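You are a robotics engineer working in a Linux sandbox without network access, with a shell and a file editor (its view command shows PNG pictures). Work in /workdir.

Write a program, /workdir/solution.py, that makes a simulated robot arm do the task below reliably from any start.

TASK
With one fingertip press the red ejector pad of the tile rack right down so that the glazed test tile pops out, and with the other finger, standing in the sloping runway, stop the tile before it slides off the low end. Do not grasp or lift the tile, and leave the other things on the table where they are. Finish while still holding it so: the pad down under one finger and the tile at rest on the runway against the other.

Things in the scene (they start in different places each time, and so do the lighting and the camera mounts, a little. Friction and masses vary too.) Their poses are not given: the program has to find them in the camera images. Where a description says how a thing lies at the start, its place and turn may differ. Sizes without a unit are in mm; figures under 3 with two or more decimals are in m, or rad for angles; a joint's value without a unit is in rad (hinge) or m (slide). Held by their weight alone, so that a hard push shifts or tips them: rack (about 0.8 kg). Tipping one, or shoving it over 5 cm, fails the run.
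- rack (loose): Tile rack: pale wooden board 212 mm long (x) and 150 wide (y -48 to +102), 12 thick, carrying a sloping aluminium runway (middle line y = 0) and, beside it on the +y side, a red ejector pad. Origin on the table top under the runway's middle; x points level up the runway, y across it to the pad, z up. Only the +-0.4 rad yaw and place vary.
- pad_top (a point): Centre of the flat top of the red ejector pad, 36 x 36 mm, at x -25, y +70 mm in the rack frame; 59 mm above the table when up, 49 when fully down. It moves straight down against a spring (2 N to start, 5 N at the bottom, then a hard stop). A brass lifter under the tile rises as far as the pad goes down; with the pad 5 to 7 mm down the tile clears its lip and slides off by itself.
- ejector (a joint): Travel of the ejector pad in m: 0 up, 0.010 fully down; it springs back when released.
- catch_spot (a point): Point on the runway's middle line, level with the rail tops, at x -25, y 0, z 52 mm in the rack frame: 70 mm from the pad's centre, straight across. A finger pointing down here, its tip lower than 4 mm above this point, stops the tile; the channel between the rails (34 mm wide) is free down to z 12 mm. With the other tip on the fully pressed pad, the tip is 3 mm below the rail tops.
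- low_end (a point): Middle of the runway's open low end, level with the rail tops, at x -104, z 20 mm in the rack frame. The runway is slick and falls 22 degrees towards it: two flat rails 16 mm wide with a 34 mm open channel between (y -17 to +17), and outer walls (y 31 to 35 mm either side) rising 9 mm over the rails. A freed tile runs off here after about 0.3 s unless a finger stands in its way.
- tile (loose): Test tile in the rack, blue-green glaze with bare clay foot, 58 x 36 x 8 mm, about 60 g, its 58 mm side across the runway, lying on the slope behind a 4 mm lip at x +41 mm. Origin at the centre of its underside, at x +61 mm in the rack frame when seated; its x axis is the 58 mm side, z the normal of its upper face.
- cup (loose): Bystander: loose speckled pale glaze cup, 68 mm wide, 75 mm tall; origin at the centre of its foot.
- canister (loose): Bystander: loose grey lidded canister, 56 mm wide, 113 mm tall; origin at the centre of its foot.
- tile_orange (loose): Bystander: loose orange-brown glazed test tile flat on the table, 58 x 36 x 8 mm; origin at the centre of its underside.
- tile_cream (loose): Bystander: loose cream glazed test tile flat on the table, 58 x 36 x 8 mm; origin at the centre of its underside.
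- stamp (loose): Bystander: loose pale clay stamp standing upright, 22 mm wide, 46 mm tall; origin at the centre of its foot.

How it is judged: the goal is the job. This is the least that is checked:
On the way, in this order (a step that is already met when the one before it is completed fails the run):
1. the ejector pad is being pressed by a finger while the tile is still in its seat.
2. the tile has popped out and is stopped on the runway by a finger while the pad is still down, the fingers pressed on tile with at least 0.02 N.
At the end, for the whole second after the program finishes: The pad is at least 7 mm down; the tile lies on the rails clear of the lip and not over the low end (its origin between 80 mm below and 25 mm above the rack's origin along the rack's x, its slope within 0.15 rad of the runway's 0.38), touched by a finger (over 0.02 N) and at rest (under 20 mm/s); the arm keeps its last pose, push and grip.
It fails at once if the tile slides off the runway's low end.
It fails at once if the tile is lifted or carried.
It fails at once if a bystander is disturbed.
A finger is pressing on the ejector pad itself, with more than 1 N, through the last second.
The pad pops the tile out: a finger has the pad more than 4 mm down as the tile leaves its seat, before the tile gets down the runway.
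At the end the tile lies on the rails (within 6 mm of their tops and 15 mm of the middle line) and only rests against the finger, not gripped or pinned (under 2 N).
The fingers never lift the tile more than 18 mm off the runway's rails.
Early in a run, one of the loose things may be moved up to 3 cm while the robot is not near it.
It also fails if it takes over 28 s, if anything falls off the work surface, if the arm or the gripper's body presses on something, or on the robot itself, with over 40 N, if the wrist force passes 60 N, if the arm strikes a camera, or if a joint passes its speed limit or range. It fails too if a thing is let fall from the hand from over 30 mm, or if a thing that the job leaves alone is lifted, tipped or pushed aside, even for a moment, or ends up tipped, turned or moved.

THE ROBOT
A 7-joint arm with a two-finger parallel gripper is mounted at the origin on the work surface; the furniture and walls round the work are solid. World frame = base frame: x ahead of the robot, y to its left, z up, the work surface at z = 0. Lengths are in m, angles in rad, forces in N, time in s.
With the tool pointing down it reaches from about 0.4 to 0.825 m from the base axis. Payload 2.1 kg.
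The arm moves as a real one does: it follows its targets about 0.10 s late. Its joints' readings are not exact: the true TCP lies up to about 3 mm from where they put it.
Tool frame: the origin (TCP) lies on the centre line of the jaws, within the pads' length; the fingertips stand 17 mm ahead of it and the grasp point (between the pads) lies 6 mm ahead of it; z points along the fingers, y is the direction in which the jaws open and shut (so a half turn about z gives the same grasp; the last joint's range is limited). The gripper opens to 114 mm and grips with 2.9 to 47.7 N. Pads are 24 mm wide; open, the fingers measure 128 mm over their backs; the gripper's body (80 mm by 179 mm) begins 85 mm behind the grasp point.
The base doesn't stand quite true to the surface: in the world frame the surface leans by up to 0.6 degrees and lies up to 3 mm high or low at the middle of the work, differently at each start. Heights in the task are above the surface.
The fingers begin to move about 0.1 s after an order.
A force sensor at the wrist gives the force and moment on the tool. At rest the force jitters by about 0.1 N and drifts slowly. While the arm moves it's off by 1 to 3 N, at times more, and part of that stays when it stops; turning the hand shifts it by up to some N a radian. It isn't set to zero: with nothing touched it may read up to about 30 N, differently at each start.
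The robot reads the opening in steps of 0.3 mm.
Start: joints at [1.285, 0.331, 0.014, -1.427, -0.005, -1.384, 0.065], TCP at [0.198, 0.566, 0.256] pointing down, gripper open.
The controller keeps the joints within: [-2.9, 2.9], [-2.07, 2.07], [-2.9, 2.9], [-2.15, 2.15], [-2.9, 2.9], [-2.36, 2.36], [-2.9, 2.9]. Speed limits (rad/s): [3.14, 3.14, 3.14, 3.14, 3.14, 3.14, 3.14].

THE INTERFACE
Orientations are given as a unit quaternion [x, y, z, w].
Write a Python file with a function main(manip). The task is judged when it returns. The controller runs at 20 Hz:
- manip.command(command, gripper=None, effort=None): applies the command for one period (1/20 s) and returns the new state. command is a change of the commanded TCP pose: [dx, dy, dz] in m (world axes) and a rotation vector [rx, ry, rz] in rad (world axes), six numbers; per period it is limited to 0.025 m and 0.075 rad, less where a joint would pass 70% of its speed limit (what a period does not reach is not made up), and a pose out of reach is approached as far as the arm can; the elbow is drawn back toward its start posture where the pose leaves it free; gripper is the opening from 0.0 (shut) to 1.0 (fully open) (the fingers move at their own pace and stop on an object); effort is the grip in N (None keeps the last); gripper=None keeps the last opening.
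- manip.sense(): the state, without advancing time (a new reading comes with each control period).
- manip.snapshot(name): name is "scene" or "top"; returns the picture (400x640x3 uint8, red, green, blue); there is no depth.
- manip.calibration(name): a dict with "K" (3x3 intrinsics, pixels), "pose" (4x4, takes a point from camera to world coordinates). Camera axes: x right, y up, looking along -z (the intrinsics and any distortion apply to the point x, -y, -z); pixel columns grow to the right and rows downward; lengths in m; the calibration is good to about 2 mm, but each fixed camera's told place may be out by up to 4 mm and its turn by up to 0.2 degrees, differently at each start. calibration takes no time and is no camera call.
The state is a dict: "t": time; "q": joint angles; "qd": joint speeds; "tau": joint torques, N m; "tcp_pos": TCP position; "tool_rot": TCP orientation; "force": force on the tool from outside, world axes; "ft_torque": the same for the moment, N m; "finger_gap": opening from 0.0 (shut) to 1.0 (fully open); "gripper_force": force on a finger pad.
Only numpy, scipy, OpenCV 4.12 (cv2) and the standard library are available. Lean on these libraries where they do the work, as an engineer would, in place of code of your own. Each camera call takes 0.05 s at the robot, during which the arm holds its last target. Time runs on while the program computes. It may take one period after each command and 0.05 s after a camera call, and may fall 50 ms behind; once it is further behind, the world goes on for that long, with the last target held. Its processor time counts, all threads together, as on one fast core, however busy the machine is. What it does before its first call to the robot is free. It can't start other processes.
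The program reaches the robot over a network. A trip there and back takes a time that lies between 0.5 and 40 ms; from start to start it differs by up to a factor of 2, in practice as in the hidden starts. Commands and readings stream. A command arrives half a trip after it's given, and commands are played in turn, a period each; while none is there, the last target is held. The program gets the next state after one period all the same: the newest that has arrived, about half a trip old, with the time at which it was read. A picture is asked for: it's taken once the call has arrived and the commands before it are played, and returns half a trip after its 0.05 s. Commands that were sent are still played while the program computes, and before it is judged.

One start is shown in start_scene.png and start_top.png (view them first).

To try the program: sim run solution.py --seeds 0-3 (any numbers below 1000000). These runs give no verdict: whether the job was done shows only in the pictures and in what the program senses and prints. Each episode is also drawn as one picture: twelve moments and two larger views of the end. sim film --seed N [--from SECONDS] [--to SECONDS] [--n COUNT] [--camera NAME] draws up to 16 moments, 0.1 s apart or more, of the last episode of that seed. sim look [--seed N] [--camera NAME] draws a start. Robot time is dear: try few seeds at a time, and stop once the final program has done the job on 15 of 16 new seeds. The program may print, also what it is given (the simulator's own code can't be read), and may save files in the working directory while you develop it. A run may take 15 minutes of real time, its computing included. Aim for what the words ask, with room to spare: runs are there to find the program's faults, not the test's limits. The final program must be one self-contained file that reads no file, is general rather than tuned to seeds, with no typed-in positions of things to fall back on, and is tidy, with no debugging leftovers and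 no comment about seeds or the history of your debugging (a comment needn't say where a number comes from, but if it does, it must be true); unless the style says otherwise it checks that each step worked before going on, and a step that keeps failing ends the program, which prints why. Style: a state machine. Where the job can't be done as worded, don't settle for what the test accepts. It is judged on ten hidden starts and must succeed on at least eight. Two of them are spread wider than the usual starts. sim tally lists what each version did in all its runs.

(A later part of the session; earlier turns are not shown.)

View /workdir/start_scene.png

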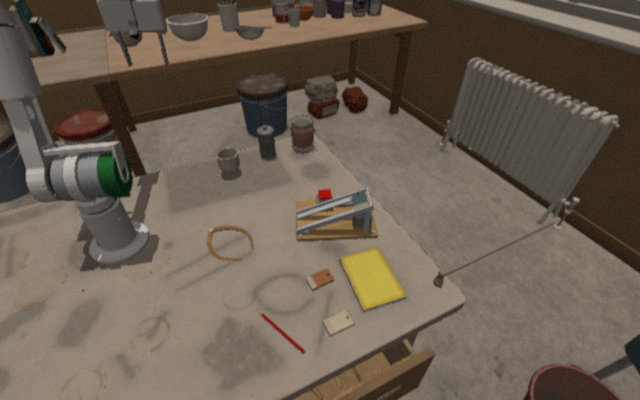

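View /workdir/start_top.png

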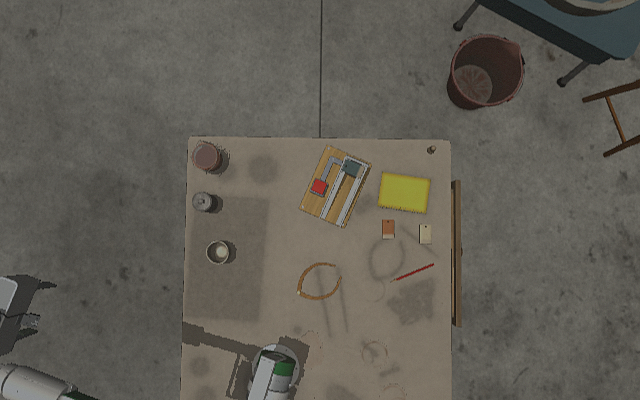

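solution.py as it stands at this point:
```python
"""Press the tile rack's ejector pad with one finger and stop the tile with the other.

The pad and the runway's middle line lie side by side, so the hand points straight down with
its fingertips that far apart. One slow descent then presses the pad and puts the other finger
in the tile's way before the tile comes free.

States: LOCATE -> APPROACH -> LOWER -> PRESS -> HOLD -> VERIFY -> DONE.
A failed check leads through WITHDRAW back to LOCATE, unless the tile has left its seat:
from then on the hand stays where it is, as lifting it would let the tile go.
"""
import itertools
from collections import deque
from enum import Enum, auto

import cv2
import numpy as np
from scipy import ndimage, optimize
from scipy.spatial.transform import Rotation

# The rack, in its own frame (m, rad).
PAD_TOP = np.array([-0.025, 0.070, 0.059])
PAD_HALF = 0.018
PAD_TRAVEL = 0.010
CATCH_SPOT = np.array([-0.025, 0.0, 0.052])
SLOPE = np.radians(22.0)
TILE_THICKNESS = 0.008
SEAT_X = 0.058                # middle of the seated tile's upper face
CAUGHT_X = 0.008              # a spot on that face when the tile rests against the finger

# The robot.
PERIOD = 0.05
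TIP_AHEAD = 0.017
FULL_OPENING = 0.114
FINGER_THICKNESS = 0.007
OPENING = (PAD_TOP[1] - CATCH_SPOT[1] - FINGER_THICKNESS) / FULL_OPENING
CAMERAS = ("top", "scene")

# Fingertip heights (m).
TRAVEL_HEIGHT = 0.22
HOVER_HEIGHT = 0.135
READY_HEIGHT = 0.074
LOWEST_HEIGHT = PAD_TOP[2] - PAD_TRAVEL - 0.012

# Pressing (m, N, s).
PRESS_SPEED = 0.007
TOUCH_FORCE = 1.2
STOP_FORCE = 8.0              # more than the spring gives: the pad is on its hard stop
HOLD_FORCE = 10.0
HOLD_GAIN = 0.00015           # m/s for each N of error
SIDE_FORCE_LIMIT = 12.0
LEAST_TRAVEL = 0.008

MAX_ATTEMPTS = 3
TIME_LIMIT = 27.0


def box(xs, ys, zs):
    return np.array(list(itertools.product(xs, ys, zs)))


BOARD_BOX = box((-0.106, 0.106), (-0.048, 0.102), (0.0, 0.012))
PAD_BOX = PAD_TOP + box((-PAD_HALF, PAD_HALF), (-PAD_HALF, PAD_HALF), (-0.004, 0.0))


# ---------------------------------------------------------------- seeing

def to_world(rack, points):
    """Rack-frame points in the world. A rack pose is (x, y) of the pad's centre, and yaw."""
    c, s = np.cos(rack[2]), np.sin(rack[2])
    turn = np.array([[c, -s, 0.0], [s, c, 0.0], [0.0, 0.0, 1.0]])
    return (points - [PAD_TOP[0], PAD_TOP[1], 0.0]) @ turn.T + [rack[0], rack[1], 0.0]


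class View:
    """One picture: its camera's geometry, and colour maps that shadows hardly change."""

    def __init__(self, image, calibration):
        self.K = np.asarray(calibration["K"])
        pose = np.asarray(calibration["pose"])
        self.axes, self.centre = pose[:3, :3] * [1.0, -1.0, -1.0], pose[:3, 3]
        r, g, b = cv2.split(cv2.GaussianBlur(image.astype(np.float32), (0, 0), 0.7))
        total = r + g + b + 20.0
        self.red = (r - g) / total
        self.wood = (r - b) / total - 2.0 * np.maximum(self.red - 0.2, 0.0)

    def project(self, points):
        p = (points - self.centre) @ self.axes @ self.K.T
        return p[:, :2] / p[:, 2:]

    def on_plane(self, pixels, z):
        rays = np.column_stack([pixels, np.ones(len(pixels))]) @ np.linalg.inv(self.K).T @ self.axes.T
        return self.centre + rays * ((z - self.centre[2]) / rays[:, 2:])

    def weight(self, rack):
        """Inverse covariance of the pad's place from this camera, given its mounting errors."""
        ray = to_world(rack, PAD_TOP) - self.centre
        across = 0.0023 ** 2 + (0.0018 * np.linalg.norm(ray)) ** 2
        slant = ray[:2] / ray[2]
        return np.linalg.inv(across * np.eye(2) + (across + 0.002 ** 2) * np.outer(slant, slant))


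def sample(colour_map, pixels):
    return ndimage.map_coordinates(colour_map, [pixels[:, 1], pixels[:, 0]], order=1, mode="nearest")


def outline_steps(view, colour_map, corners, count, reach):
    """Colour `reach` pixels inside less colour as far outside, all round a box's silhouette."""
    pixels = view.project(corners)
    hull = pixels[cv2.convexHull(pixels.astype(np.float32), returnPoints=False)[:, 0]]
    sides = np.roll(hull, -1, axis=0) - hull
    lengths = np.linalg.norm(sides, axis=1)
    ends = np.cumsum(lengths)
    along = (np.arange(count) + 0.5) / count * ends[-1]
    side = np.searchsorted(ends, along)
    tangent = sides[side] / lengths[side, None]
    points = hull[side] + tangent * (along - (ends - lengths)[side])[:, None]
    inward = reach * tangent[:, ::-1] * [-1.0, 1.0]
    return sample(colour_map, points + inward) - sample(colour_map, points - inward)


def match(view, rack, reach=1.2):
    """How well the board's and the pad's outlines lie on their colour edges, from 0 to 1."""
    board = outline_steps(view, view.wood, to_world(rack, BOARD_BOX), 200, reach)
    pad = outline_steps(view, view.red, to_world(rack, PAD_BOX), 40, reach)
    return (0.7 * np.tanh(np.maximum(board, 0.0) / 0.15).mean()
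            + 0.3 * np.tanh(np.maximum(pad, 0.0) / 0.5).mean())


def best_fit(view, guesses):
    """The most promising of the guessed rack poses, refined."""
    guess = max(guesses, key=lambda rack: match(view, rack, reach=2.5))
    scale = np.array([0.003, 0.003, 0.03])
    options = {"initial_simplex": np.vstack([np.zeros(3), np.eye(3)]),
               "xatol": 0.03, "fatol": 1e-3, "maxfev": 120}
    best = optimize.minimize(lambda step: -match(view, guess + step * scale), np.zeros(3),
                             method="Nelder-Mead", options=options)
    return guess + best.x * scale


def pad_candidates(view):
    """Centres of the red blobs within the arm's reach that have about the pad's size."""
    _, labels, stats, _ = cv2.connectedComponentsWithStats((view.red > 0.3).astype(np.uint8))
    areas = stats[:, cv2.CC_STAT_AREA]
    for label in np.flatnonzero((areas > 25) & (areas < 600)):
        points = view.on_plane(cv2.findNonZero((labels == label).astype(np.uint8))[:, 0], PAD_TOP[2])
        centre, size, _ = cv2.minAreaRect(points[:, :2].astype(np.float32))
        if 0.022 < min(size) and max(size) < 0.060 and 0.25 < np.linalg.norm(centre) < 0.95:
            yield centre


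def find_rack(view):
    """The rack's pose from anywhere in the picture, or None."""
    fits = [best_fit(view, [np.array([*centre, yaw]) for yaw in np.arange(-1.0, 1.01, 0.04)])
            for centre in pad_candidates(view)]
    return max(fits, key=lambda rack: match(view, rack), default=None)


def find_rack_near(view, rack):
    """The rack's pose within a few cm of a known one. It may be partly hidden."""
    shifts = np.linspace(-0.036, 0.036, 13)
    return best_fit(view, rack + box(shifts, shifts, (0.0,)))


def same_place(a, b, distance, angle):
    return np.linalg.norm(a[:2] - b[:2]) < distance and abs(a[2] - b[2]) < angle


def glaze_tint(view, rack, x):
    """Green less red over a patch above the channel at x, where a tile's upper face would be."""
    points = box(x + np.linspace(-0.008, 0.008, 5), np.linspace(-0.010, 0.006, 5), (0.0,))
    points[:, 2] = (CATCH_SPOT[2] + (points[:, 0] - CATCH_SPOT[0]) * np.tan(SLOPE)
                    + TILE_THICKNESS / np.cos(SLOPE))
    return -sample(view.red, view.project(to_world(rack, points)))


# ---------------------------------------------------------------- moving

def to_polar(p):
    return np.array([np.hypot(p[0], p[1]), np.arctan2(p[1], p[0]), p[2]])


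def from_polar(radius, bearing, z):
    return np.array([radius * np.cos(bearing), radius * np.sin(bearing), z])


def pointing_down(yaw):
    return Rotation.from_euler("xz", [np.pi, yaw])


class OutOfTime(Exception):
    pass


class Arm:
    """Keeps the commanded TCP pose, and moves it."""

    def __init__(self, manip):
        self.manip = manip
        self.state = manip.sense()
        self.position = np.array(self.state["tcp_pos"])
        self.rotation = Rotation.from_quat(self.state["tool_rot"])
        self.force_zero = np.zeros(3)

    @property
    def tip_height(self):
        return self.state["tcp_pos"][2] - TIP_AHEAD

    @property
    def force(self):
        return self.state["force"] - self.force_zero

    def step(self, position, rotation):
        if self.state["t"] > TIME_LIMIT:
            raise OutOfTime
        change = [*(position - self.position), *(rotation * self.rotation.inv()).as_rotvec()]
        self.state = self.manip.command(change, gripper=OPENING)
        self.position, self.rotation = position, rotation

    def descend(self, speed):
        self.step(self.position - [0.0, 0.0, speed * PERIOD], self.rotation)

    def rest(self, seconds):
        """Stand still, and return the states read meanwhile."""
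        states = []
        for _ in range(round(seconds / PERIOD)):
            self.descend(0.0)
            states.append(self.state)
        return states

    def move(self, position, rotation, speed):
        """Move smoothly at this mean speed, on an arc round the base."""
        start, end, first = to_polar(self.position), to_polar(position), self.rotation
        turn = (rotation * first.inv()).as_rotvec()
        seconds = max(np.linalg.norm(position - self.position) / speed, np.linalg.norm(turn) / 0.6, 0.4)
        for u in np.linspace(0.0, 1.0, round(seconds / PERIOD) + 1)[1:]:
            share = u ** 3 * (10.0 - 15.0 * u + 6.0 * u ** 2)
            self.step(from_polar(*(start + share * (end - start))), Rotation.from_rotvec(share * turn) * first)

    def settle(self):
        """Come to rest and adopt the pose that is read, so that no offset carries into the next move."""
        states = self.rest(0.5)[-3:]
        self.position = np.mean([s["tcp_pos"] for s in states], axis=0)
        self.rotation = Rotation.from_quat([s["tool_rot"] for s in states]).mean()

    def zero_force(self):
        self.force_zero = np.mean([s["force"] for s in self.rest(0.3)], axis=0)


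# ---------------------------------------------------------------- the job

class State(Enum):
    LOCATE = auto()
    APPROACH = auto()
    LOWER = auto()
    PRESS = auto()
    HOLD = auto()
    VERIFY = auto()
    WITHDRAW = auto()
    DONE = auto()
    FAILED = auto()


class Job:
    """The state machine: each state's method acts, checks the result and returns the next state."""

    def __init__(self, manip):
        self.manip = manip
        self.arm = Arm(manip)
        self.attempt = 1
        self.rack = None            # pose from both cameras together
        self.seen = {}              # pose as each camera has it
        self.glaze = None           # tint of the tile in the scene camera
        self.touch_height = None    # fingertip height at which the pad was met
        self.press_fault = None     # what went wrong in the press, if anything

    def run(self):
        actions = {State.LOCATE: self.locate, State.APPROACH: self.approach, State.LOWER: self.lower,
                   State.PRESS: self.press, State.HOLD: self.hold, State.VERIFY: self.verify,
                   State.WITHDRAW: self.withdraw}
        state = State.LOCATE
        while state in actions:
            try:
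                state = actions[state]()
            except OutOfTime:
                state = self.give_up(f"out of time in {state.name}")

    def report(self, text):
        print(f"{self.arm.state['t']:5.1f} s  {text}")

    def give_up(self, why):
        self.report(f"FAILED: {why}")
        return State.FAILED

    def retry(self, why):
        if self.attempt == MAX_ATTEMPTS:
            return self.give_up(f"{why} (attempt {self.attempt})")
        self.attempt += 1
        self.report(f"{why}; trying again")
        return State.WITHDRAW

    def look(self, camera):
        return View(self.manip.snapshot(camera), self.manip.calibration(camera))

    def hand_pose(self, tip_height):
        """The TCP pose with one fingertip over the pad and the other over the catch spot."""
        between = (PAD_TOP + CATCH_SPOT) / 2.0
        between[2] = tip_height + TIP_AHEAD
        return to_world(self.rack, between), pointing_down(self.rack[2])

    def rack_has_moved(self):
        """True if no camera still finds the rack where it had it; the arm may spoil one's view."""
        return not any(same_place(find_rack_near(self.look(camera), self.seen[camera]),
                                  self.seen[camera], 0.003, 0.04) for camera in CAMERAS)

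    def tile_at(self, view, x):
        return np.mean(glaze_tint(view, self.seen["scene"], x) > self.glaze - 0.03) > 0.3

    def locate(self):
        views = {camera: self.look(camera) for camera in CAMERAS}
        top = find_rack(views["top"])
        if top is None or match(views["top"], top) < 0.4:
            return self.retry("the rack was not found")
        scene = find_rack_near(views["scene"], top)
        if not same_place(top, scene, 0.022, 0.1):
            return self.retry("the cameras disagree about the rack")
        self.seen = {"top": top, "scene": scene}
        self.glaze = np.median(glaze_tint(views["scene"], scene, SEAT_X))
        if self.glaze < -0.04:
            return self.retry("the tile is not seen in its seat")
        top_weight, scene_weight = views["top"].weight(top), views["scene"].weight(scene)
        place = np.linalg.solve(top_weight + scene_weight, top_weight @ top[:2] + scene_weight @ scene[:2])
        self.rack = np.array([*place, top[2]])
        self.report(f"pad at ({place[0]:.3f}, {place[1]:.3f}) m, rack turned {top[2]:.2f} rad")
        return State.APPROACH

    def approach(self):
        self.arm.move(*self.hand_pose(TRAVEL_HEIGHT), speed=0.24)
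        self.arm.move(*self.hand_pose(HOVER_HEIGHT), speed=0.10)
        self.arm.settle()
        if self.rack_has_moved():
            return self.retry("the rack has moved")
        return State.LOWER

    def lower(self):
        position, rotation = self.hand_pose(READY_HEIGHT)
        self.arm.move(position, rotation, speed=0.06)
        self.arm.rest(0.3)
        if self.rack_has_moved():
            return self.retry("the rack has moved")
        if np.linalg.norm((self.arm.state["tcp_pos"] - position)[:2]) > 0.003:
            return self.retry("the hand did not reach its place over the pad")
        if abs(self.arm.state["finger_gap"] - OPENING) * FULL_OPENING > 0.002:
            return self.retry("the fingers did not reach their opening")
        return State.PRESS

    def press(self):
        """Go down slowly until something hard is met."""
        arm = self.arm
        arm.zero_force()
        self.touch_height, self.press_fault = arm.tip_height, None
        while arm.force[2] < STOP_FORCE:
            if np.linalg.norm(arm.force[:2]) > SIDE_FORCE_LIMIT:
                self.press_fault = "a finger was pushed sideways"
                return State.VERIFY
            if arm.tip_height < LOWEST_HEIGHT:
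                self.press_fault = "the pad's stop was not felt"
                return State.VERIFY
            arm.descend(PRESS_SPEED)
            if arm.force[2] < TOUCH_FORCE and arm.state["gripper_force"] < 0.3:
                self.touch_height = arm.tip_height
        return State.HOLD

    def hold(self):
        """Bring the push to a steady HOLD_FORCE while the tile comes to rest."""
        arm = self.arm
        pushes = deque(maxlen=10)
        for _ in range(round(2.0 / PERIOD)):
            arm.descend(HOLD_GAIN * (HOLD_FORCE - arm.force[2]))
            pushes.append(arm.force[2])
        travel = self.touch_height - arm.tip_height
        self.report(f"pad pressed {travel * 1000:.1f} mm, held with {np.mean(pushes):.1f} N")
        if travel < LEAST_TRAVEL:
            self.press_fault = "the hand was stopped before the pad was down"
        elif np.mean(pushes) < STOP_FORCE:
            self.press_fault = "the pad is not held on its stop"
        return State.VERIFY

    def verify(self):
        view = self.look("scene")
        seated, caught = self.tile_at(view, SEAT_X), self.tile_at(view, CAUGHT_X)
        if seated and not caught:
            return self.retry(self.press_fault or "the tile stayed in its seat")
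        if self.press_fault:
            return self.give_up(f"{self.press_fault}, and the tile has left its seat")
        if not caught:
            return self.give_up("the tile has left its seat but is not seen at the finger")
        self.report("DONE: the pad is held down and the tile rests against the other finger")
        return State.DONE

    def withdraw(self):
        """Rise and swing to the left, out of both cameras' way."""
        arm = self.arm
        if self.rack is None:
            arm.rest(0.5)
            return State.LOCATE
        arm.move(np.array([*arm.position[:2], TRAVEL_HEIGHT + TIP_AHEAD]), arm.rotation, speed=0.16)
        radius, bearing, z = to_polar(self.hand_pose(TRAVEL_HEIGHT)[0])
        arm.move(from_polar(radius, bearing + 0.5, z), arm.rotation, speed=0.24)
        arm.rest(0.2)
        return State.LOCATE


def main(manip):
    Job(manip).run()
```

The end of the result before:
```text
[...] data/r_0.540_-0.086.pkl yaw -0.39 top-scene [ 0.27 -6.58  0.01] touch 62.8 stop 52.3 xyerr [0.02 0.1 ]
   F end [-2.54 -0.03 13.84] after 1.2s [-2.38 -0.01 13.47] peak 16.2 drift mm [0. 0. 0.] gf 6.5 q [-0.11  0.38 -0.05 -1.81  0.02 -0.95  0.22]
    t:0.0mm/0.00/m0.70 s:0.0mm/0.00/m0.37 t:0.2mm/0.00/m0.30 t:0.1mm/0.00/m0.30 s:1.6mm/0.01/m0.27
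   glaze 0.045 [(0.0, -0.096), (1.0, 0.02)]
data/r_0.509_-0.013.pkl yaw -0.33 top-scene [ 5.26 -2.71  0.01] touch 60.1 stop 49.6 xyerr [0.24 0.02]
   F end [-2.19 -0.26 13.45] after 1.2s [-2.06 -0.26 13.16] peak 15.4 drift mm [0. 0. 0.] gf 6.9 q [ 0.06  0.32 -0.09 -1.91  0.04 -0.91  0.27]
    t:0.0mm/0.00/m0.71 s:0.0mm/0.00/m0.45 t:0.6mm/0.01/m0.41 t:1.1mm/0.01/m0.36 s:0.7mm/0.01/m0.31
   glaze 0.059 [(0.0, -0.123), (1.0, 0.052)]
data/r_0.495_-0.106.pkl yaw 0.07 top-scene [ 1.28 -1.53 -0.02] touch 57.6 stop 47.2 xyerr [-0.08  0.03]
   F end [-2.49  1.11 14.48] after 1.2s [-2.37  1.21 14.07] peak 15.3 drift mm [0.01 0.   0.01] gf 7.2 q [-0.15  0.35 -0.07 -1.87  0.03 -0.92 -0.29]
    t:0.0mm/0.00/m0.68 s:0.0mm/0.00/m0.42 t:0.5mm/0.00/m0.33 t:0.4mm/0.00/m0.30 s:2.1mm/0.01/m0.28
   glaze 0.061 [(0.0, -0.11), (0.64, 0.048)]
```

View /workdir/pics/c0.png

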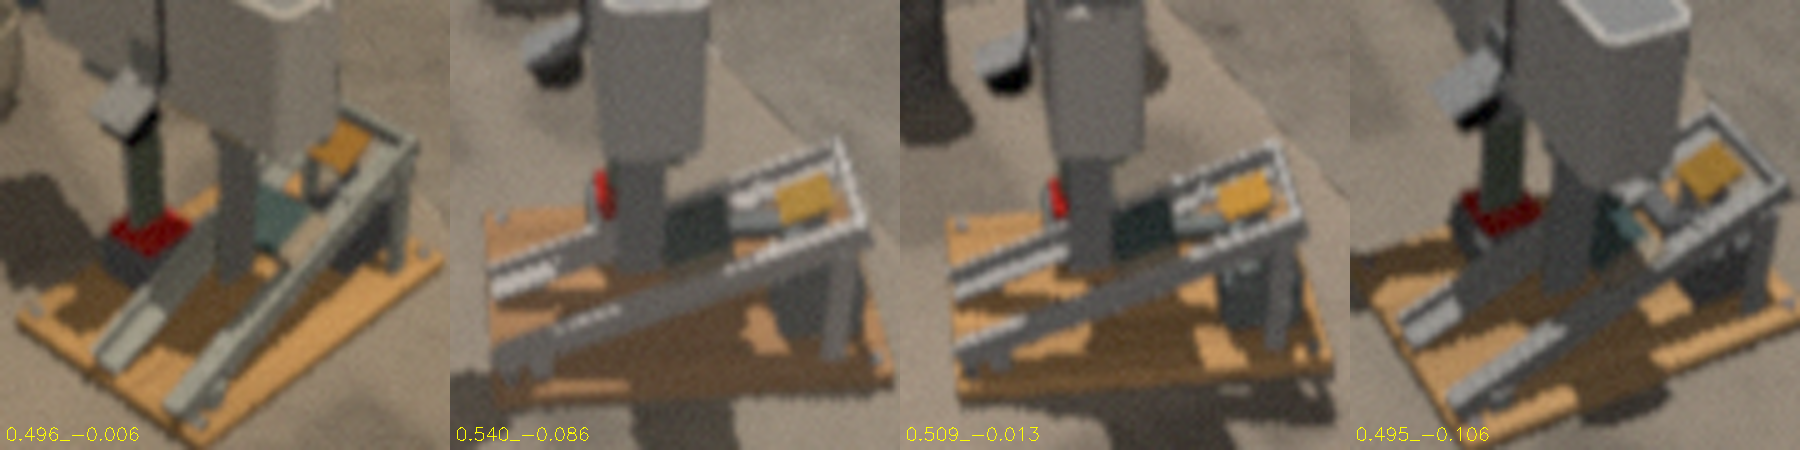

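```bash
cd /workdir; python3 - <<'E'
import pickle,glob,numpy as np
np.set_printoptions(precision=1,suppress=True,linewidth=200)
for f in glob.glob('data/r_*')[:2]:
    d=pickle.load(open(f,'rb'));n=d['n'];L=d['log'][n-125:]
    print(np.array([s['force'][2]-d['f0'][2] for s in L]));print(np.array([s['tcp_pos'][2]*1e3-17 for s in L]))
E
```

```text
[-0.3  0.1 -0.  -0.1 -0.1  0.1  0.2  0.1 -0.2  0.1  0.1 -0.1 -0.3  0.2 -0.2 -0.1 -0.1 -0.4 -0.2  0.4  0.2 -0.4 -0.1 -0.2  0.1 -0.  -0.3  0.2 -0.3 -0.3 -0.2  0.2  0.3  0.2  0.4  0.3 -0.1 -0.2  0.2
  0.1  0.5  0.4 -0.1  0.2  0.1  0.4  0.3  0.2  0.1 -0.2  0.1  0.3 -0.   1.5  2.2  2.4  2.2  2.6  3.2  3.2  3.5  3.6  3.9  3.5  3.8  3.6  3.8  4.2  4.6  4.9  4.7  3.8  3.6  4.4  4.3  4.8  5.2  5.3
  5.5  5.7  5.9  6.1  5.9  7.3  9.   9.9 10.3 10.8 10.9 11.  11.1 11.6 11.8 12.1 12.2 12.5 12.5 12.8 13.1 12.9 13.  13.2 13.5 13.6 13.9 13.8 14.  14.3 14.1 14.6 14.7 14.6 14.9 14.6 15.  14.9 15.
 15.1 15.3 15.2 15.3 14.5 14.5 14.3 14.2 14.  14.  13.9 14.1 14.  14.1 14.  14.2 14.2 14.1 14.1 14.2 14.1 14.2 14.2 14.1 14.1 14.3 14.1 14.1 14.2 14.1 14.2 14.3]
[74.3 74.  73.9 73.9 74.1 74.3 74.5 74.6 74.7 74.5 74.2 73.9 73.6 73.4 73.1 72.9 72.6 72.3 72.1 71.8 71.6 71.4 71.1 70.9 70.6 70.3 69.8 69.3 68.7 68.2 67.7 67.3 66.9 66.5 66.1 65.7 65.3 64.9 64.6
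 64.2 63.9 63.5 63.2 62.8 62.5 62.1 61.8 61.4 61.1 60.7 60.4 60.  59.7 59.4 59.4 59.1 58.8 58.4 58.1 57.7 57.3 56.9 56.5 56.1 55.7 55.3 55.  54.6 54.2 53.9 53.5 53.1 52.7 52.3 52.  51.8 51.4 51.1
 50.7 50.4 50.1 49.7 49.4 49.2 49.2 49.2 49.2 49.2 49.1 49.1 49.1 49.1 49.1 49.1 49.1 49.1 49.1 49.1 49.1 49.1 49.1 49.1 49.1 49.1 49.1 49.1 49.1 49.  49.  49.  49.  49.  49.  49.  49.  49.  49.
 49.  49.  49.  49.  49.  49.  49.  49.  49.  49.  49.  49.  49.  49.  49.  49.  49.  49.  49.  49.  49.  49.  49.  49.  49.  49.  49.  49.  49.  49.  49.  49. ]
[ 0.2  0.2  0.3  0.4  0.4  0.2  0.4 -0.1  0.   0.1 -0.1 -0.1  0.2 -0.4 -0.1  0.  -0.1  0.   0.2  0.  -0.1 -0.3 -0.1 -0.2  0.3  0.2 -0.2  0.2  0.4  0.3 -0.2  0.5  0.2  0.3 -0.2 -0.1  0.  -0.   0.1
  0.1  0.2 -0.2 -0.2 -0.2 -0.  -0.2 -0.1 -0.2 -0.1 -0.1  0.1 -0.1 -0.   1.7  2.4  2.1  2.2  3.1  3.2  3.4  3.6  3.9  4.1  4.   4.1  4.2  4.5  4.3  4.3  4.7  3.8  4.1  3.1  4.2  5.3  5.6  5.3  5.4
  5.5  5.3  5.5  5.9  5.7  7.   8.8  9.8 10.3 10.9 11.3 11.5 11.7 11.9 12.  12.3 12.3 12.6 12.8 12.7 13.1 13.2 13.3 13.4 13.6 13.7 13.9 14.3 14.2 14.2 14.4 14.4 14.4 14.6 14.6 14.8 15.  15.  15.
 15.  15.2 15.3 15.2 15.1 14.8 14.4 14.2 14.  14.1 13.9 13.9 14.4 14.1 14.1 14.2 14.2 14.  14.2 14.1 14.2 14.  14.3 14.  14.  14.1 14.2 14.3 14.  14.1 14.  14.1]
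[74.6 74.7 74.7 74.6 74.3 74.  73.7 73.4 73.1 72.8 72.5 72.2 71.9 71.6 71.4 71.1 70.8 70.5 70.3 70.  69.8 69.5 69.2 68.8 68.2 67.7 67.2 66.7 66.3 65.8 65.4 65.  64.6 64.3 63.9 63.5 63.2 62.8 62.5
 62.1 61.8 61.4 61.1 60.7 60.4 60.  59.7 59.3 59.  58.6 58.3 57.9 57.6 57.5 57.4 57.1 56.7 56.4 56.1 55.7 55.3 54.9 54.5 54.1 53.7 53.3 52.9 52.6 52.2 51.8 51.5 51.  50.6 50.3 50.1 49.8 49.5 49.2
 48.9 48.6 48.2 47.9 47.6 47.4 47.3 47.3 47.3 47.3 47.3 47.3 47.2 47.2 47.2 47.2 47.2 47.2 47.2 47.2 47.2 47.2 47.2 47.2 47.2 47.2 47.2 47.2 47.2 47.2 47.2 47.2 47.2 47.2 47.2 47.2 47.2 47.1 47.1
 47.1 47.1 47.1 47.1 47.1 47.2 47.2 47.2 47.2 47.2 47.2 47.2 47.2 47.2 47.2 47.2 47.2 47.2 47.2 47.2 47.2 47.2 47.2 47.2 47.2 47.2 47.2 47.2 47.2 47.2 47.2 47.2]
```

```bash
cd /workdir; python3 - <<'E'
s=open('solution.py').read()
s=s.replace('''STOP_FORCE = 8.0              # more than the spring gives: the pad is on its hard stop
HOLD_FORCE = 10.0
HOLD_GAIN = 0.00015 ''','''STOP_FORCE = 9.0              # well over what the spring gives: the pad is on its hard stop
HOLD_FORCE = 11.0
LEAST_HOLD_FORCE = 7.0
HOLD_GAIN = 0.00015 ''')
s=s.replace("elif np.mean(pushes) < STOP_FORCE","elif np.mean(pushes) < LEAST_HOLD_FORCE")
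s=s.replace("Bring the push to a steady HOLD_FORCE while the tile comes to rest.","Ease the push towards HOLD_FORCE while the tile comes to rest.")
open('solution.py','w').write(s)
E
cat > inj.py <<'E'

_loc=Job.locate
def _l(self):
    r=_loc(self)
    if self.attempt==1:
        d=np.array([-np.sin(self.rack[2]),np.cos(self.rack[2]),0])
        if self.rack[2]>0:
            print('INJECT stale'); e=np.array([d[1],-d[0],0])*.025; self.rack=self.rack+e; self.seen={k:v+e for k,v in self.seen.items()}
        else:
            print('INJECT aim'); self.rack=self.rack-.019*d
    return r
Job.locate=_l
E
cat solution.py inj.py dbg_tail.py > dbg_inj.py; sim run dbg_inj.py --seeds 1-2; python3 an.py 2
```

View /workdir/pics/c0.png

```text
seed 1: ran (19.17 s, 0.29 s of it while the program computed)
  peaks (forces smoothed over 0.04 s; joint_speed as a share of its limit): {'wrist_N': 15.3, 'joint_speed': 0.33}
  printed:
      0.0 s  pad at (0.496, -0.006) m, rack turned 0.36 rad
    INJECT stale
      4.4 s  the rack has moved; trying again
      6.4 s  pad at (0.496, -0.006) m, rack turned 0.36 rad
     16.6 s  pad pressed 10.4 mm, held with 12.9 N
     16.6 s  DONE: the pad is held down and the tile rests against the other finger
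seed 2: ran (26.42 s, 0.48 s of it while the program computed)
  peaks (forces smoothed over 0.04 s; joint_speed as a share of its limit): {'wrist_N': 16.2, 'joint_speed': 0.39}
  printed:
      0.0 s  pad at (0.509, -0.013) m, rack turned -0.33 rad
    INJECT aim
     11.4 s  pad pressed 4.9 mm, held with 14.4 N
     11.4 s  the hand was stopped before the pad was down; trying again
     13.7 s  pad at (0.509, -0.013) m, rack turned -0.33 rad
     23.9 s  pad pressed 10.6 mm, held with 12.5 N
     23.9 s  DONE: the pad is held down and the tile rests against the other finger
seed 1 drawn, picture: /workdir/pics/film_12_1.png
seed 2 drawn, picture: /workdir/pics/film_12_2.png
2 run
data/r_0.496_-0.006.pkl yaw 0.36 top-scene [-5.08  5.01 -0.01] touch 59.5 stop 49.1 xyerr [ 0.08 -0.09]
   F end [-4.03  2.21 13.11] after 1.2s [-4.3   2.38 14.45] peak 14.6 drift mm [0.01 0.   0.04] gf 7.2 q [ 0.05  0.33 -0.07 -1.89  0.03 -0.92 -0.39]
    t:0.1mm/0.00/m0.73 s:0.1mm/0.00/m0.47 t:0.7mm/0.00/m0.49 s:0.7mm/0.00/m0.44 t:0.1mm/0.00/m0.73 s:0.0mm/0.00/m0.47 t:0.0mm/0.00/m0.40 t:0.4mm/0.00/m0.39 s:1.9mm/0.01/m0.30
   glaze 0.055 [(0.0, -0.139), (0.84, 0.054)]
data/r_0.509_-0.013.pkl yaw -0.33 top-scene [ 5.3  -2.27  0.01] touch 60.3 stop 49.7 xyerr [-0.04 -0.08]
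   F end [-2.15 -0.45 12.68] after 1.2s [-2.16 -0.45 13.28] peak 13.3 drift mm [0.02 0.01 0.01] gf 6.4 q [ 0.04  0.32 -0.07 -1.92  0.03 -0.91  0.28]
    t:0.0mm/0.00/m0.71 s:0.5mm/0.00/m0.45 t:0.4mm/0.00/m0.35 t:0.3mm/0.00/m0.32 s:0.7mm/0.01/m0.32 t:0.0mm/0.00/m0.71 s:0.0mm/0.00/m0.45 t:0.6mm/0.01/m0.39 t:0.4mm/0.00/m0.35 s:0.8mm/0.01/m0.31
   glaze 0.058 [(0.0, -0.123), (1.0, 0.053)]
```

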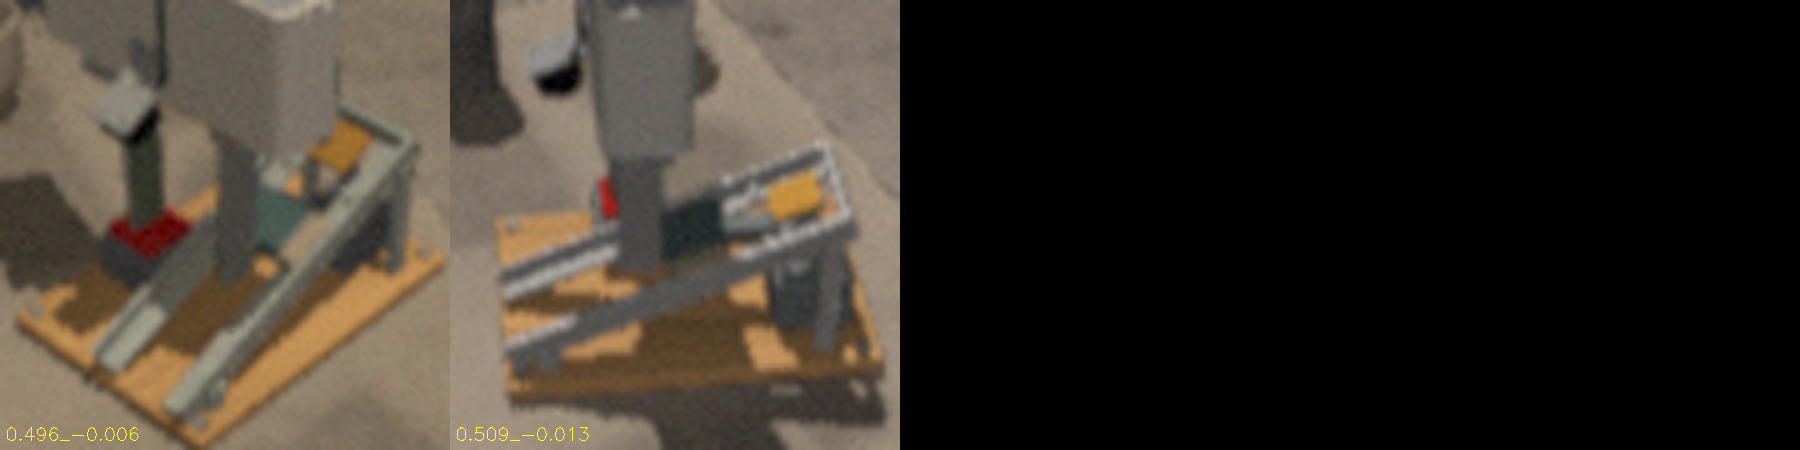

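```bash
cd /workdir; sed -i 's/^TIME_LIMIT = 27.0/TIME_LIMIT = 26.5/' solution.py; sim run solution.py --seeds 100-107 | tee run1.txt
cat > mont.py <<'E'
import cv2,sys,re,numpy as np
cr=[]
for s,f in re.findall(r'seed (\d+) drawn, picture: (\S+)',open(sys.argv[1]).read()):
    im=cv2.imread(f)[675:,600:][130:310,230:410];im=cv2.resize(im,None,fx=2.6,fy=2.6,interpolation=cv2.INTER_CUBIC);cv2.putText(im,s,(5,460),0,.8,(0,255,255),2);cr.append(im)
cv2.imwrite('pics/c0.png',np.vstack([np.hstack(cr[i:i+4]) for i in range(0,len(cr),4)]))
E
python3 mont.py run1.txt
```

View /workdir/pics/c0.png

```text
seed 100: ran (13.84 s, 0.15 s of it while the program computed)
  peaks (forces smoothed over 0.04 s; joint_speed as a share of its limit): {'wrist_N': 16.7, 'joint_speed': 0.33}
  printed:
      0.0 s  pad at (0.514, -0.091) m, rack turned -0.36 rad
     12.5 s  pad pressed 10.6 mm, held with 15.1 N
     12.5 s  DONE: the pad is held down and the tile rests against the other finger
seed 101: ran (13.82 s, 0.1 s of it while the program computed)
  peaks (forces smoothed over 0.04 s; joint_speed as a share of its limit): {'wrist_N': 16.85, 'joint_speed': 0.53}
  printed:
      0.0 s  pad at (0.484, -0.041) m, rack turned 0.08 rad
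     12.5 s  pad pressed 10.7 mm, held with 15.0 N
     12.5 s  DONE: the pad is held down and the tile rests against the other finger
seed 102: ran (13.25 s, 0.06 s of it while the program computed)
  peaks (forces smoothed over 0.04 s; joint_speed as a share of its limit): {'wrist_N': 16.75, 'joint_speed': 0.33}
  printed:
      0.0 s  pad at (0.513, 0.056) m, rack turned -0.16 rad
     11.9 s  pad pressed 10.6 mm, held with 15.2 N
     11.9 s  DONE: the pad is held down and the tile rests against the other finger
seed 103: ran (14.15 s, 0.06 s of it while the program computed)
  peaks (forces smoothed over 0.04 s; joint_speed as a share of its limit): {'wrist_N': 15.89, 'joint_speed': 0.36}
  printed:
      0.0 s  pad at (0.496, -0.123) m, rack turned 0.29 rad
     12.8 s  pad pressed 10.7 mm, held with 15.5 N
     12.8 s  DONE: the pad is held down and the tile rests against the other finger
seed 104: ran (13.84 s, 0.15 s of it while the program computed)
  peaks (forces smoothed over 0.04 s; joint_speed as a share of its limit): {'wrist_N': 17.08, 'joint_speed': 0.37}
  printed:
      0.0 s  pad at (0.534, -0.065) m, rack turned -0.30 rad
     12.5 s  pad pressed 10.5 mm, held with 15.2 N
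     12.5 s  DONE: the pad is held down and the tile rests against the other finger
seed 105: ran (12.85 s, 0.21 s of it while the program computed)
  peaks (forces smoothed over 0.04 s; joint_speed as a share of its limit): {'wrist_N': 16.54, 'joint_speed': 0.34}
  printed:
      0.0 s  pad at (0.507, 0.111) m, rack turned 0.01 rad
     11.5 s  pad pressed 10.7 mm, held with 15.4 N
     11.5 s  DONE: the pad is held down and the tile rests against the other finger
seed 106: ran (13.78 s, 0.23 s of it while the program computed)
  peaks (forces smoothed over 0.04 s; joint_speed as a share of its limit): {'wrist_N': 16.47, 'joint_speed': 0.42}
  printed:
      0.0 s  pad at (0.494, -0.067) m, rack turned -0.03 rad
     12.4 s  pad pressed 10.7 mm, held with 15.0 N
     12.4 s  DONE: the pad is held down and the tile rests against the other finger
seed 107: ran (13.79 s, 0.23 s of it while the program computed)
  peaks (forces smoothed over 0.04 s; joint_speed as a share of its limit): {'wrist_N': 16.37, 'joint_speed': 0.34}
  printed:
      0.0 s  pad at (0.477, -0.099) m, rack turned 0.19 rad
     12.4 s  pad pressed 10.6 mm, held with 15.0 N
     12.4 s  DONE: the pad is held down and the tile rests against the other finger
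seed 100 drawn, picture: /workdir/pics/film_20_100.png
seed 101 drawn, picture: /workdir/pics/film_20_101.png
seed 102 drawn, picture: /workdir/pics/film_20_102.png
seed 103 drawn, picture: /workdir/pics/film_20_103.png
seed 104 drawn, picture: /workdir/pics/film_20_104.png
seed 105 drawn, picture: /workdir/pics/film_20_105.png
seed 106 drawn, picture: /workdir/pics/film_20_106.png
seed 107 drawn, picture: /workdir/pics/film_20_107.png
8 run
```

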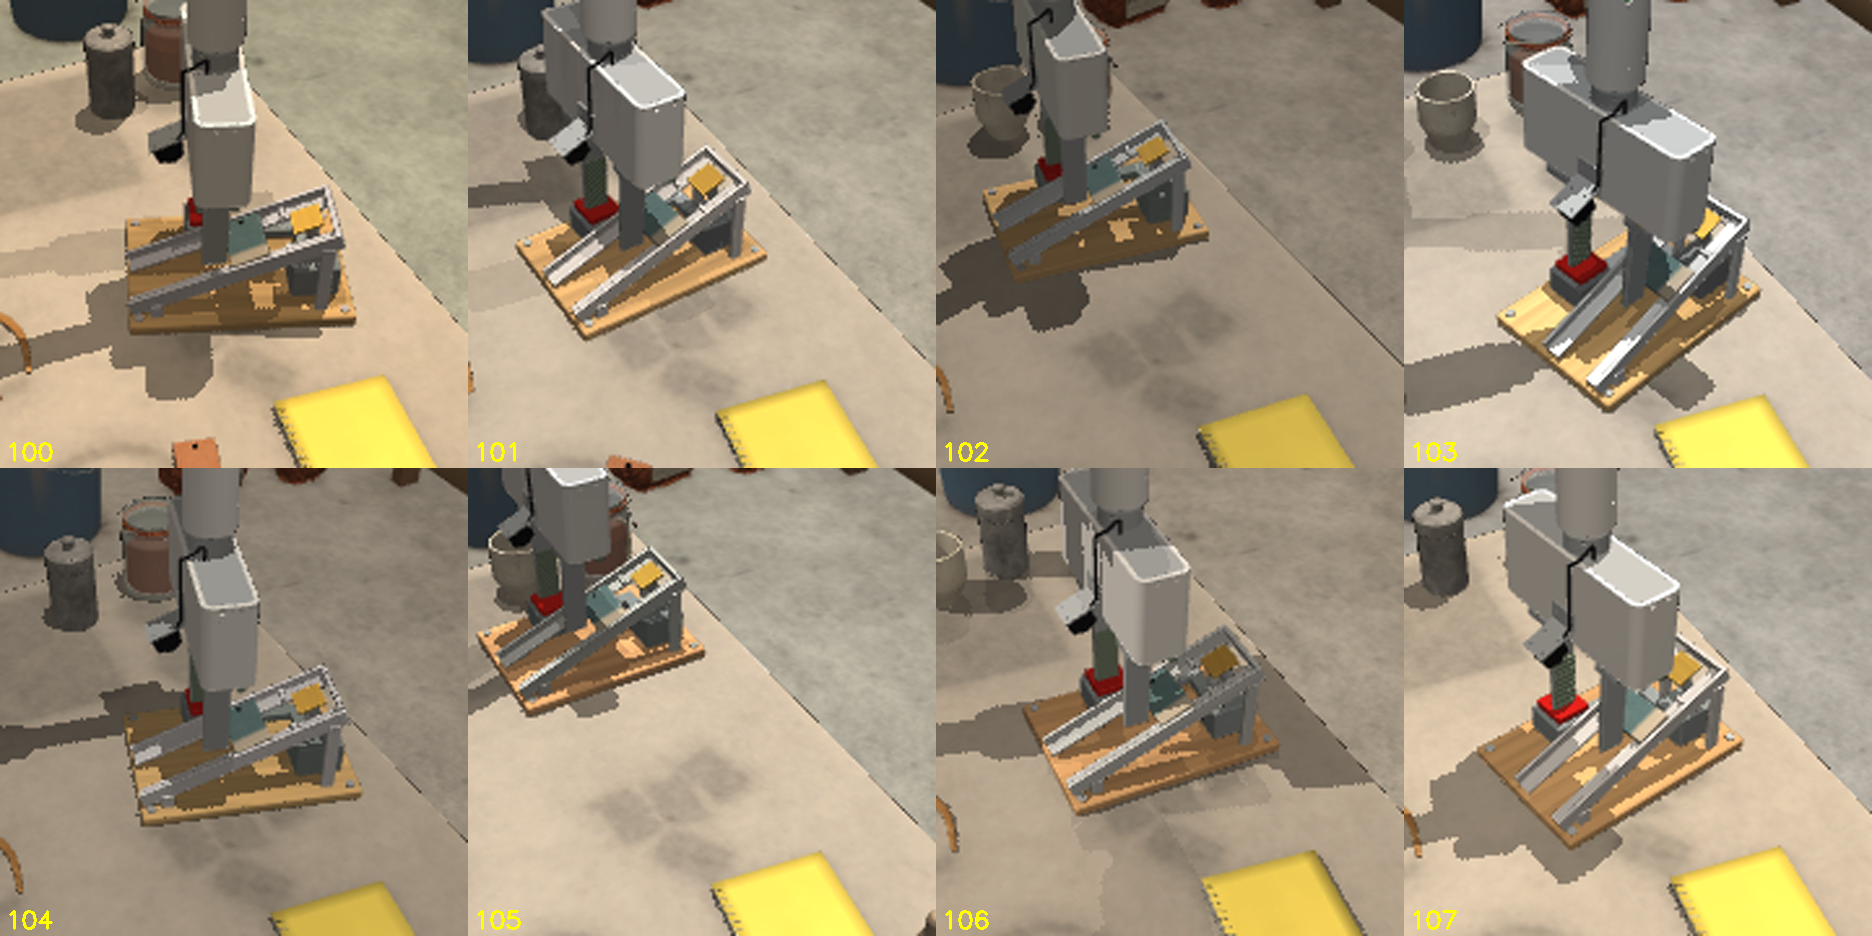

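```bash
cd /workdir; sim run solution.py --seeds 108-115 | tee run2.txt; python3 mont.py run2.txt; sim tally
```

View /workdir/pics/c0.png

```text
seed 108: ran (13.3 s, 0.06 s of it while the program computed)
  peaks (forces smoothed over 0.04 s; joint_speed as a share of its limit): {'wrist_N': 16.39, 'joint_speed': 0.41}
  printed:
      0.0 s  pad at (0.506, -0.085) m, rack turned -0.11 rad
     11.9 s  pad pressed 10.6 mm, held with 15.1 N
     11.9 s  DONE: the pad is held down and the tile rests against the other finger
seed 109: ran (13.12 s, 0.08 s of it while the program computed)
  peaks (forces smoothed over 0.04 s; joint_speed as a share of its limit): {'wrist_N': 16.11, 'joint_speed': 0.48}
  printed:
      0.0 s  pad at (0.529, 0.010) m, rack turned -0.13 rad
     11.8 s  pad pressed 10.5 mm, held with 14.9 N
     11.8 s  DONE: the pad is held down and the tile rests against the other finger
seed 110: ran (12.85 s, 0.06 s of it while the program computed)
  peaks (forces smoothed over 0.04 s; joint_speed as a share of its limit): {'wrist_N': 16.61, 'joint_speed': 0.51}
  printed:
      0.0 s  pad at (0.519, 0.097) m, rack turned 0.01 rad
     11.5 s  pad pressed 10.5 mm, held with 15.4 N
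     11.5 s  DONE: the pad is held down and the tile rests against the other finger
seed 111: ran (13.2 s, 0.06 s of it while the program computed)
  peaks (forces smoothed over 0.04 s; joint_speed as a share of its limit): {'wrist_N': 16.87, 'joint_speed': 0.39}
  printed:
      0.0 s  pad at (0.480, -0.056) m, rack turned 0.12 rad
     11.8 s  pad pressed 10.4 mm, held with 14.9 N
     11.8 s  DONE: the pad is held down and the tile rests against the other finger
seed 112: ran (13.99 s, 0.19 s of it while the program computed)
  peaks (forces smoothed over 0.04 s; joint_speed as a share of its limit): {'wrist_N': 17.19, 'joint_speed': 0.32}
  printed:
      0.0 s  pad at (0.504, -0.024) m, rack turned -0.38 rad
     12.6 s  pad pressed 10.5 mm, held with 15.0 N
     12.6 s  DONE: the pad is held down and the tile rests against the other finger
seed 113: ran (13.47 s, 0.22 s of it while the program computed)
  peaks (forces smoothed over 0.04 s; joint_speed as a share of its limit): {'wrist_N': 16.57, 'joint_speed': 0.25}
  printed:
      0.0 s  pad at (0.535, -0.050) m, rack turned 0.09 rad
     12.1 s  pad pressed 10.5 mm, held with 15.3 N
     12.1 s  DONE: the pad is held down and the tile rests against the other finger
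seed 114: ran (14.07 s, 0.19 s of it while the program computed)
  peaks (forces smoothed over 0.04 s; joint_speed as a share of its limit): {'wrist_N': 16.81, 'joint_speed': 0.48}
  printed:
      0.0 s  pad at (0.475, -0.099) m, rack turned 0.17 rad
     12.7 s  pad pressed 10.6 mm, held with 15.4 N
     12.7 s  DONE: the pad is held down and the tile rests against the other finger
seed 115: ran (13.82 s)
  peaks (forces smoothed over 0.04 s; joint_speed as a share of its limit): {'wrist_N': 16.9, 'joint_speed': 0.29}
  printed:
      0.0 s  pad at (0.503, -0.094) m, rack turned 0.26 rad
     12.5 s  pad pressed 10.6 mm, held with 16.0 N
     12.5 s  DONE: the pad is held down and the tile rests against the other finger
seed 108 drawn, picture: /workdir/pics/film_28_108.png
seed 109 drawn, picture: /workdir/pics/film_28_109.png
seed 110 drawn, picture: /workdir/pics/film_28_110.png
seed 111 drawn, picture: /workdir/pics/film_28_111.png
seed 112 drawn, picture: /workdir/pics/film_28_112.png
seed 113 drawn, picture: /workdir/pics/film_28_113.png
seed 114 drawn, picture: /workdir/pics/film_28_114.png
seed 115 drawn, picture: /workdir/pics/film_28_115.png
8 run
version 1, probe.py: 4 runs, on seeds 0-3; peak wrist force 0 N, highest fall 0 mm, largest shift of a thing to be left alone 0 mm
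version 2, t1.py: 2 runs, on seeds 0-1; peak wrist force 14 N, highest fall 4 mm, largest shift of a thing to be left alone 0 mm
version 3, dbg.py: 4 runs, on seeds 0-3; peak wrist force 16 N, highest fall 4 mm, largest shift of a thing to be left alone 0 mm
version 4, dbg_inj.py: 2 runs, on seeds 1-2; peak wrist force 16 N, highest fall 4 mm, largest shift of a thing to be left alone 0 mm
version 5, solution.py as it stands: 16 runs, on seeds 100-115; peak wrist force 17 N, highest fall 4 mm, largest shift of a thing to be left alone 0 mm
```

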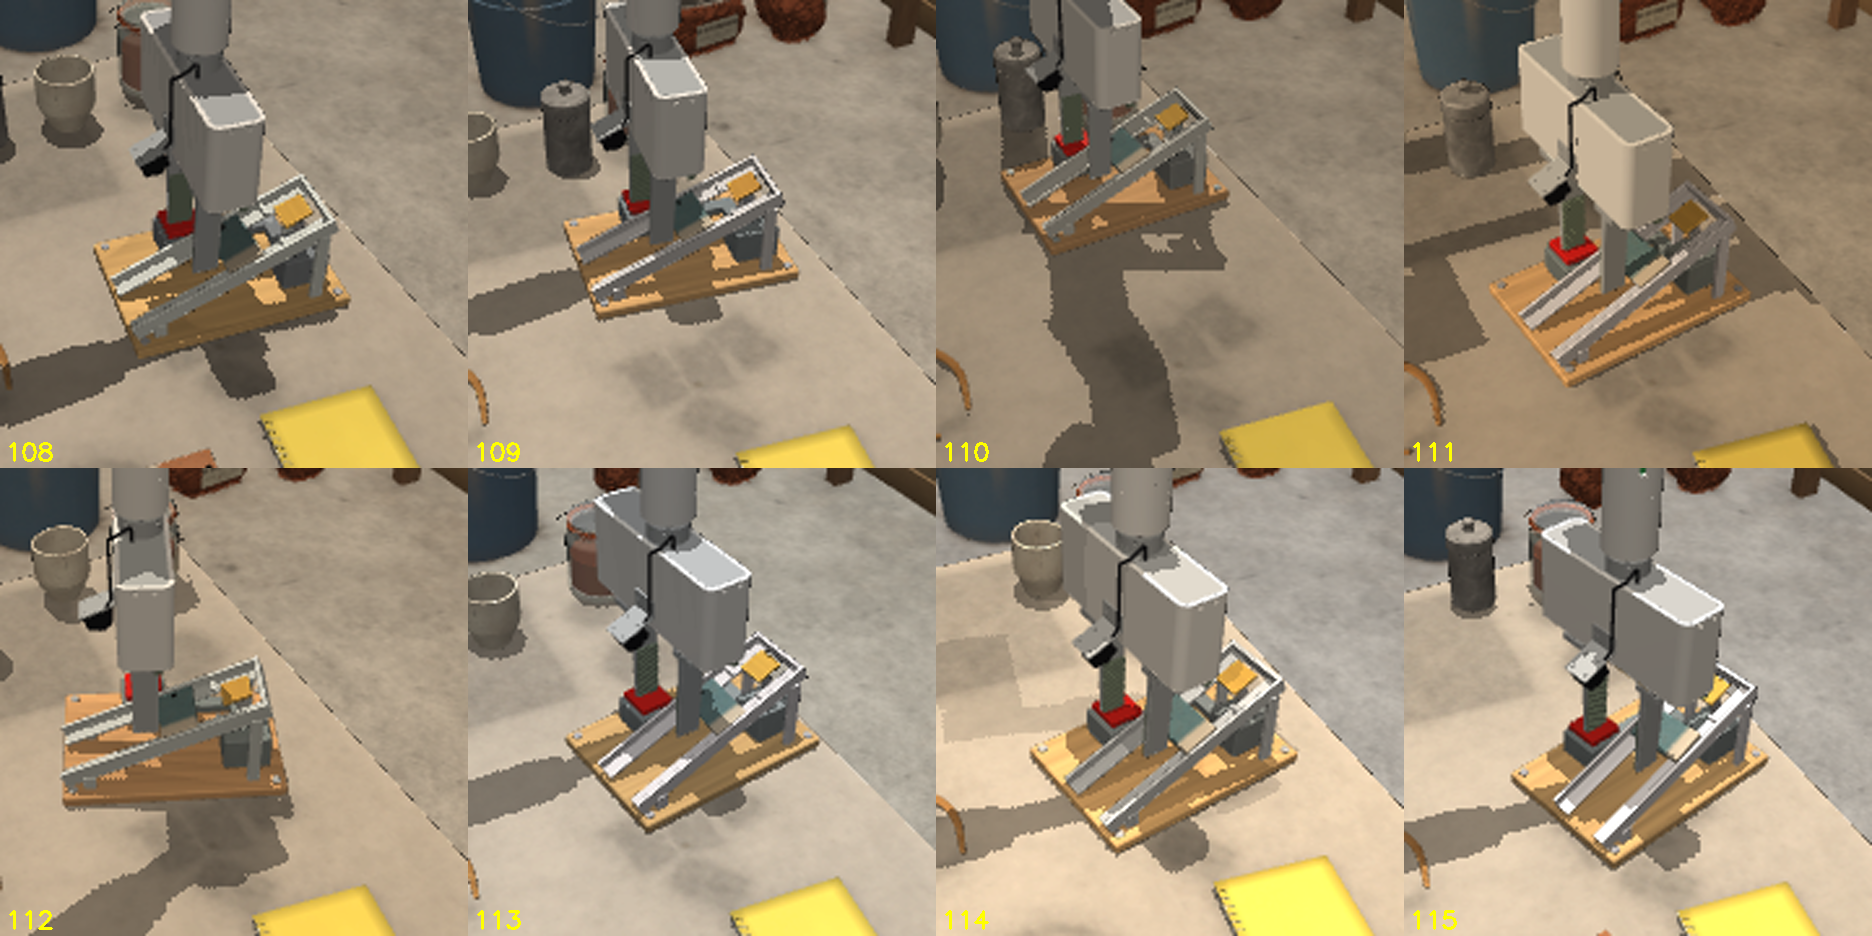

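```bash
cd /workdir; sim film --seed 115 --from 9.4 --to 10.9 --n 16 --camera scene; python3 - <<'E'
import cv2,numpy as np
r=[]
for s in(103,114,115):
    im=cv2.imread('pics/film_%d_%d.png'%(20 if s<108 else 28,s))[675:,600:][185:285,285:385];r.append(cv2.resize(im,None,fx=6,fy=6,interpolation=cv2.INTER_CUBIC))
cv2.imwrite('pics/c1.png',np.hstack(r))
E
```

View /workdir/pics/c1.png

```text
picture: /workdir/pics/part_0_115.png
```

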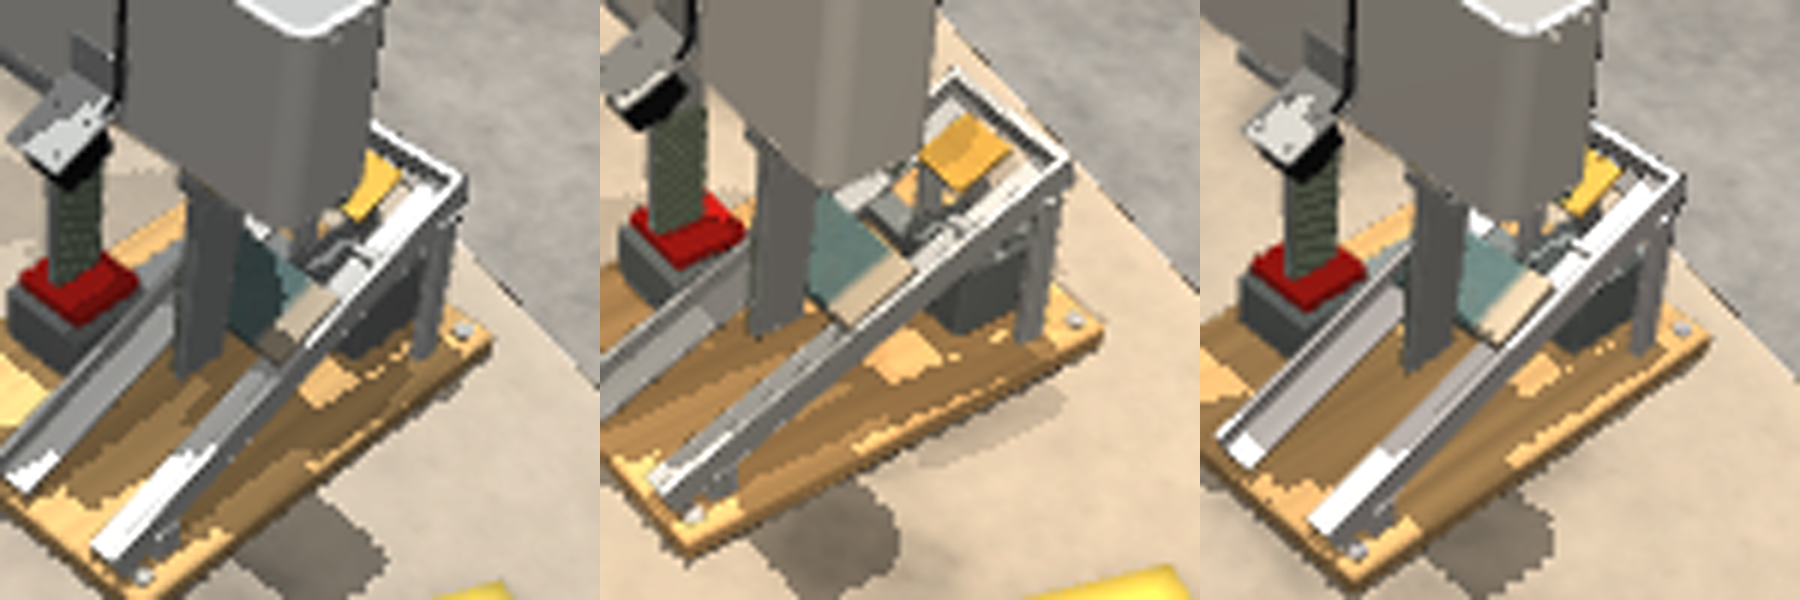

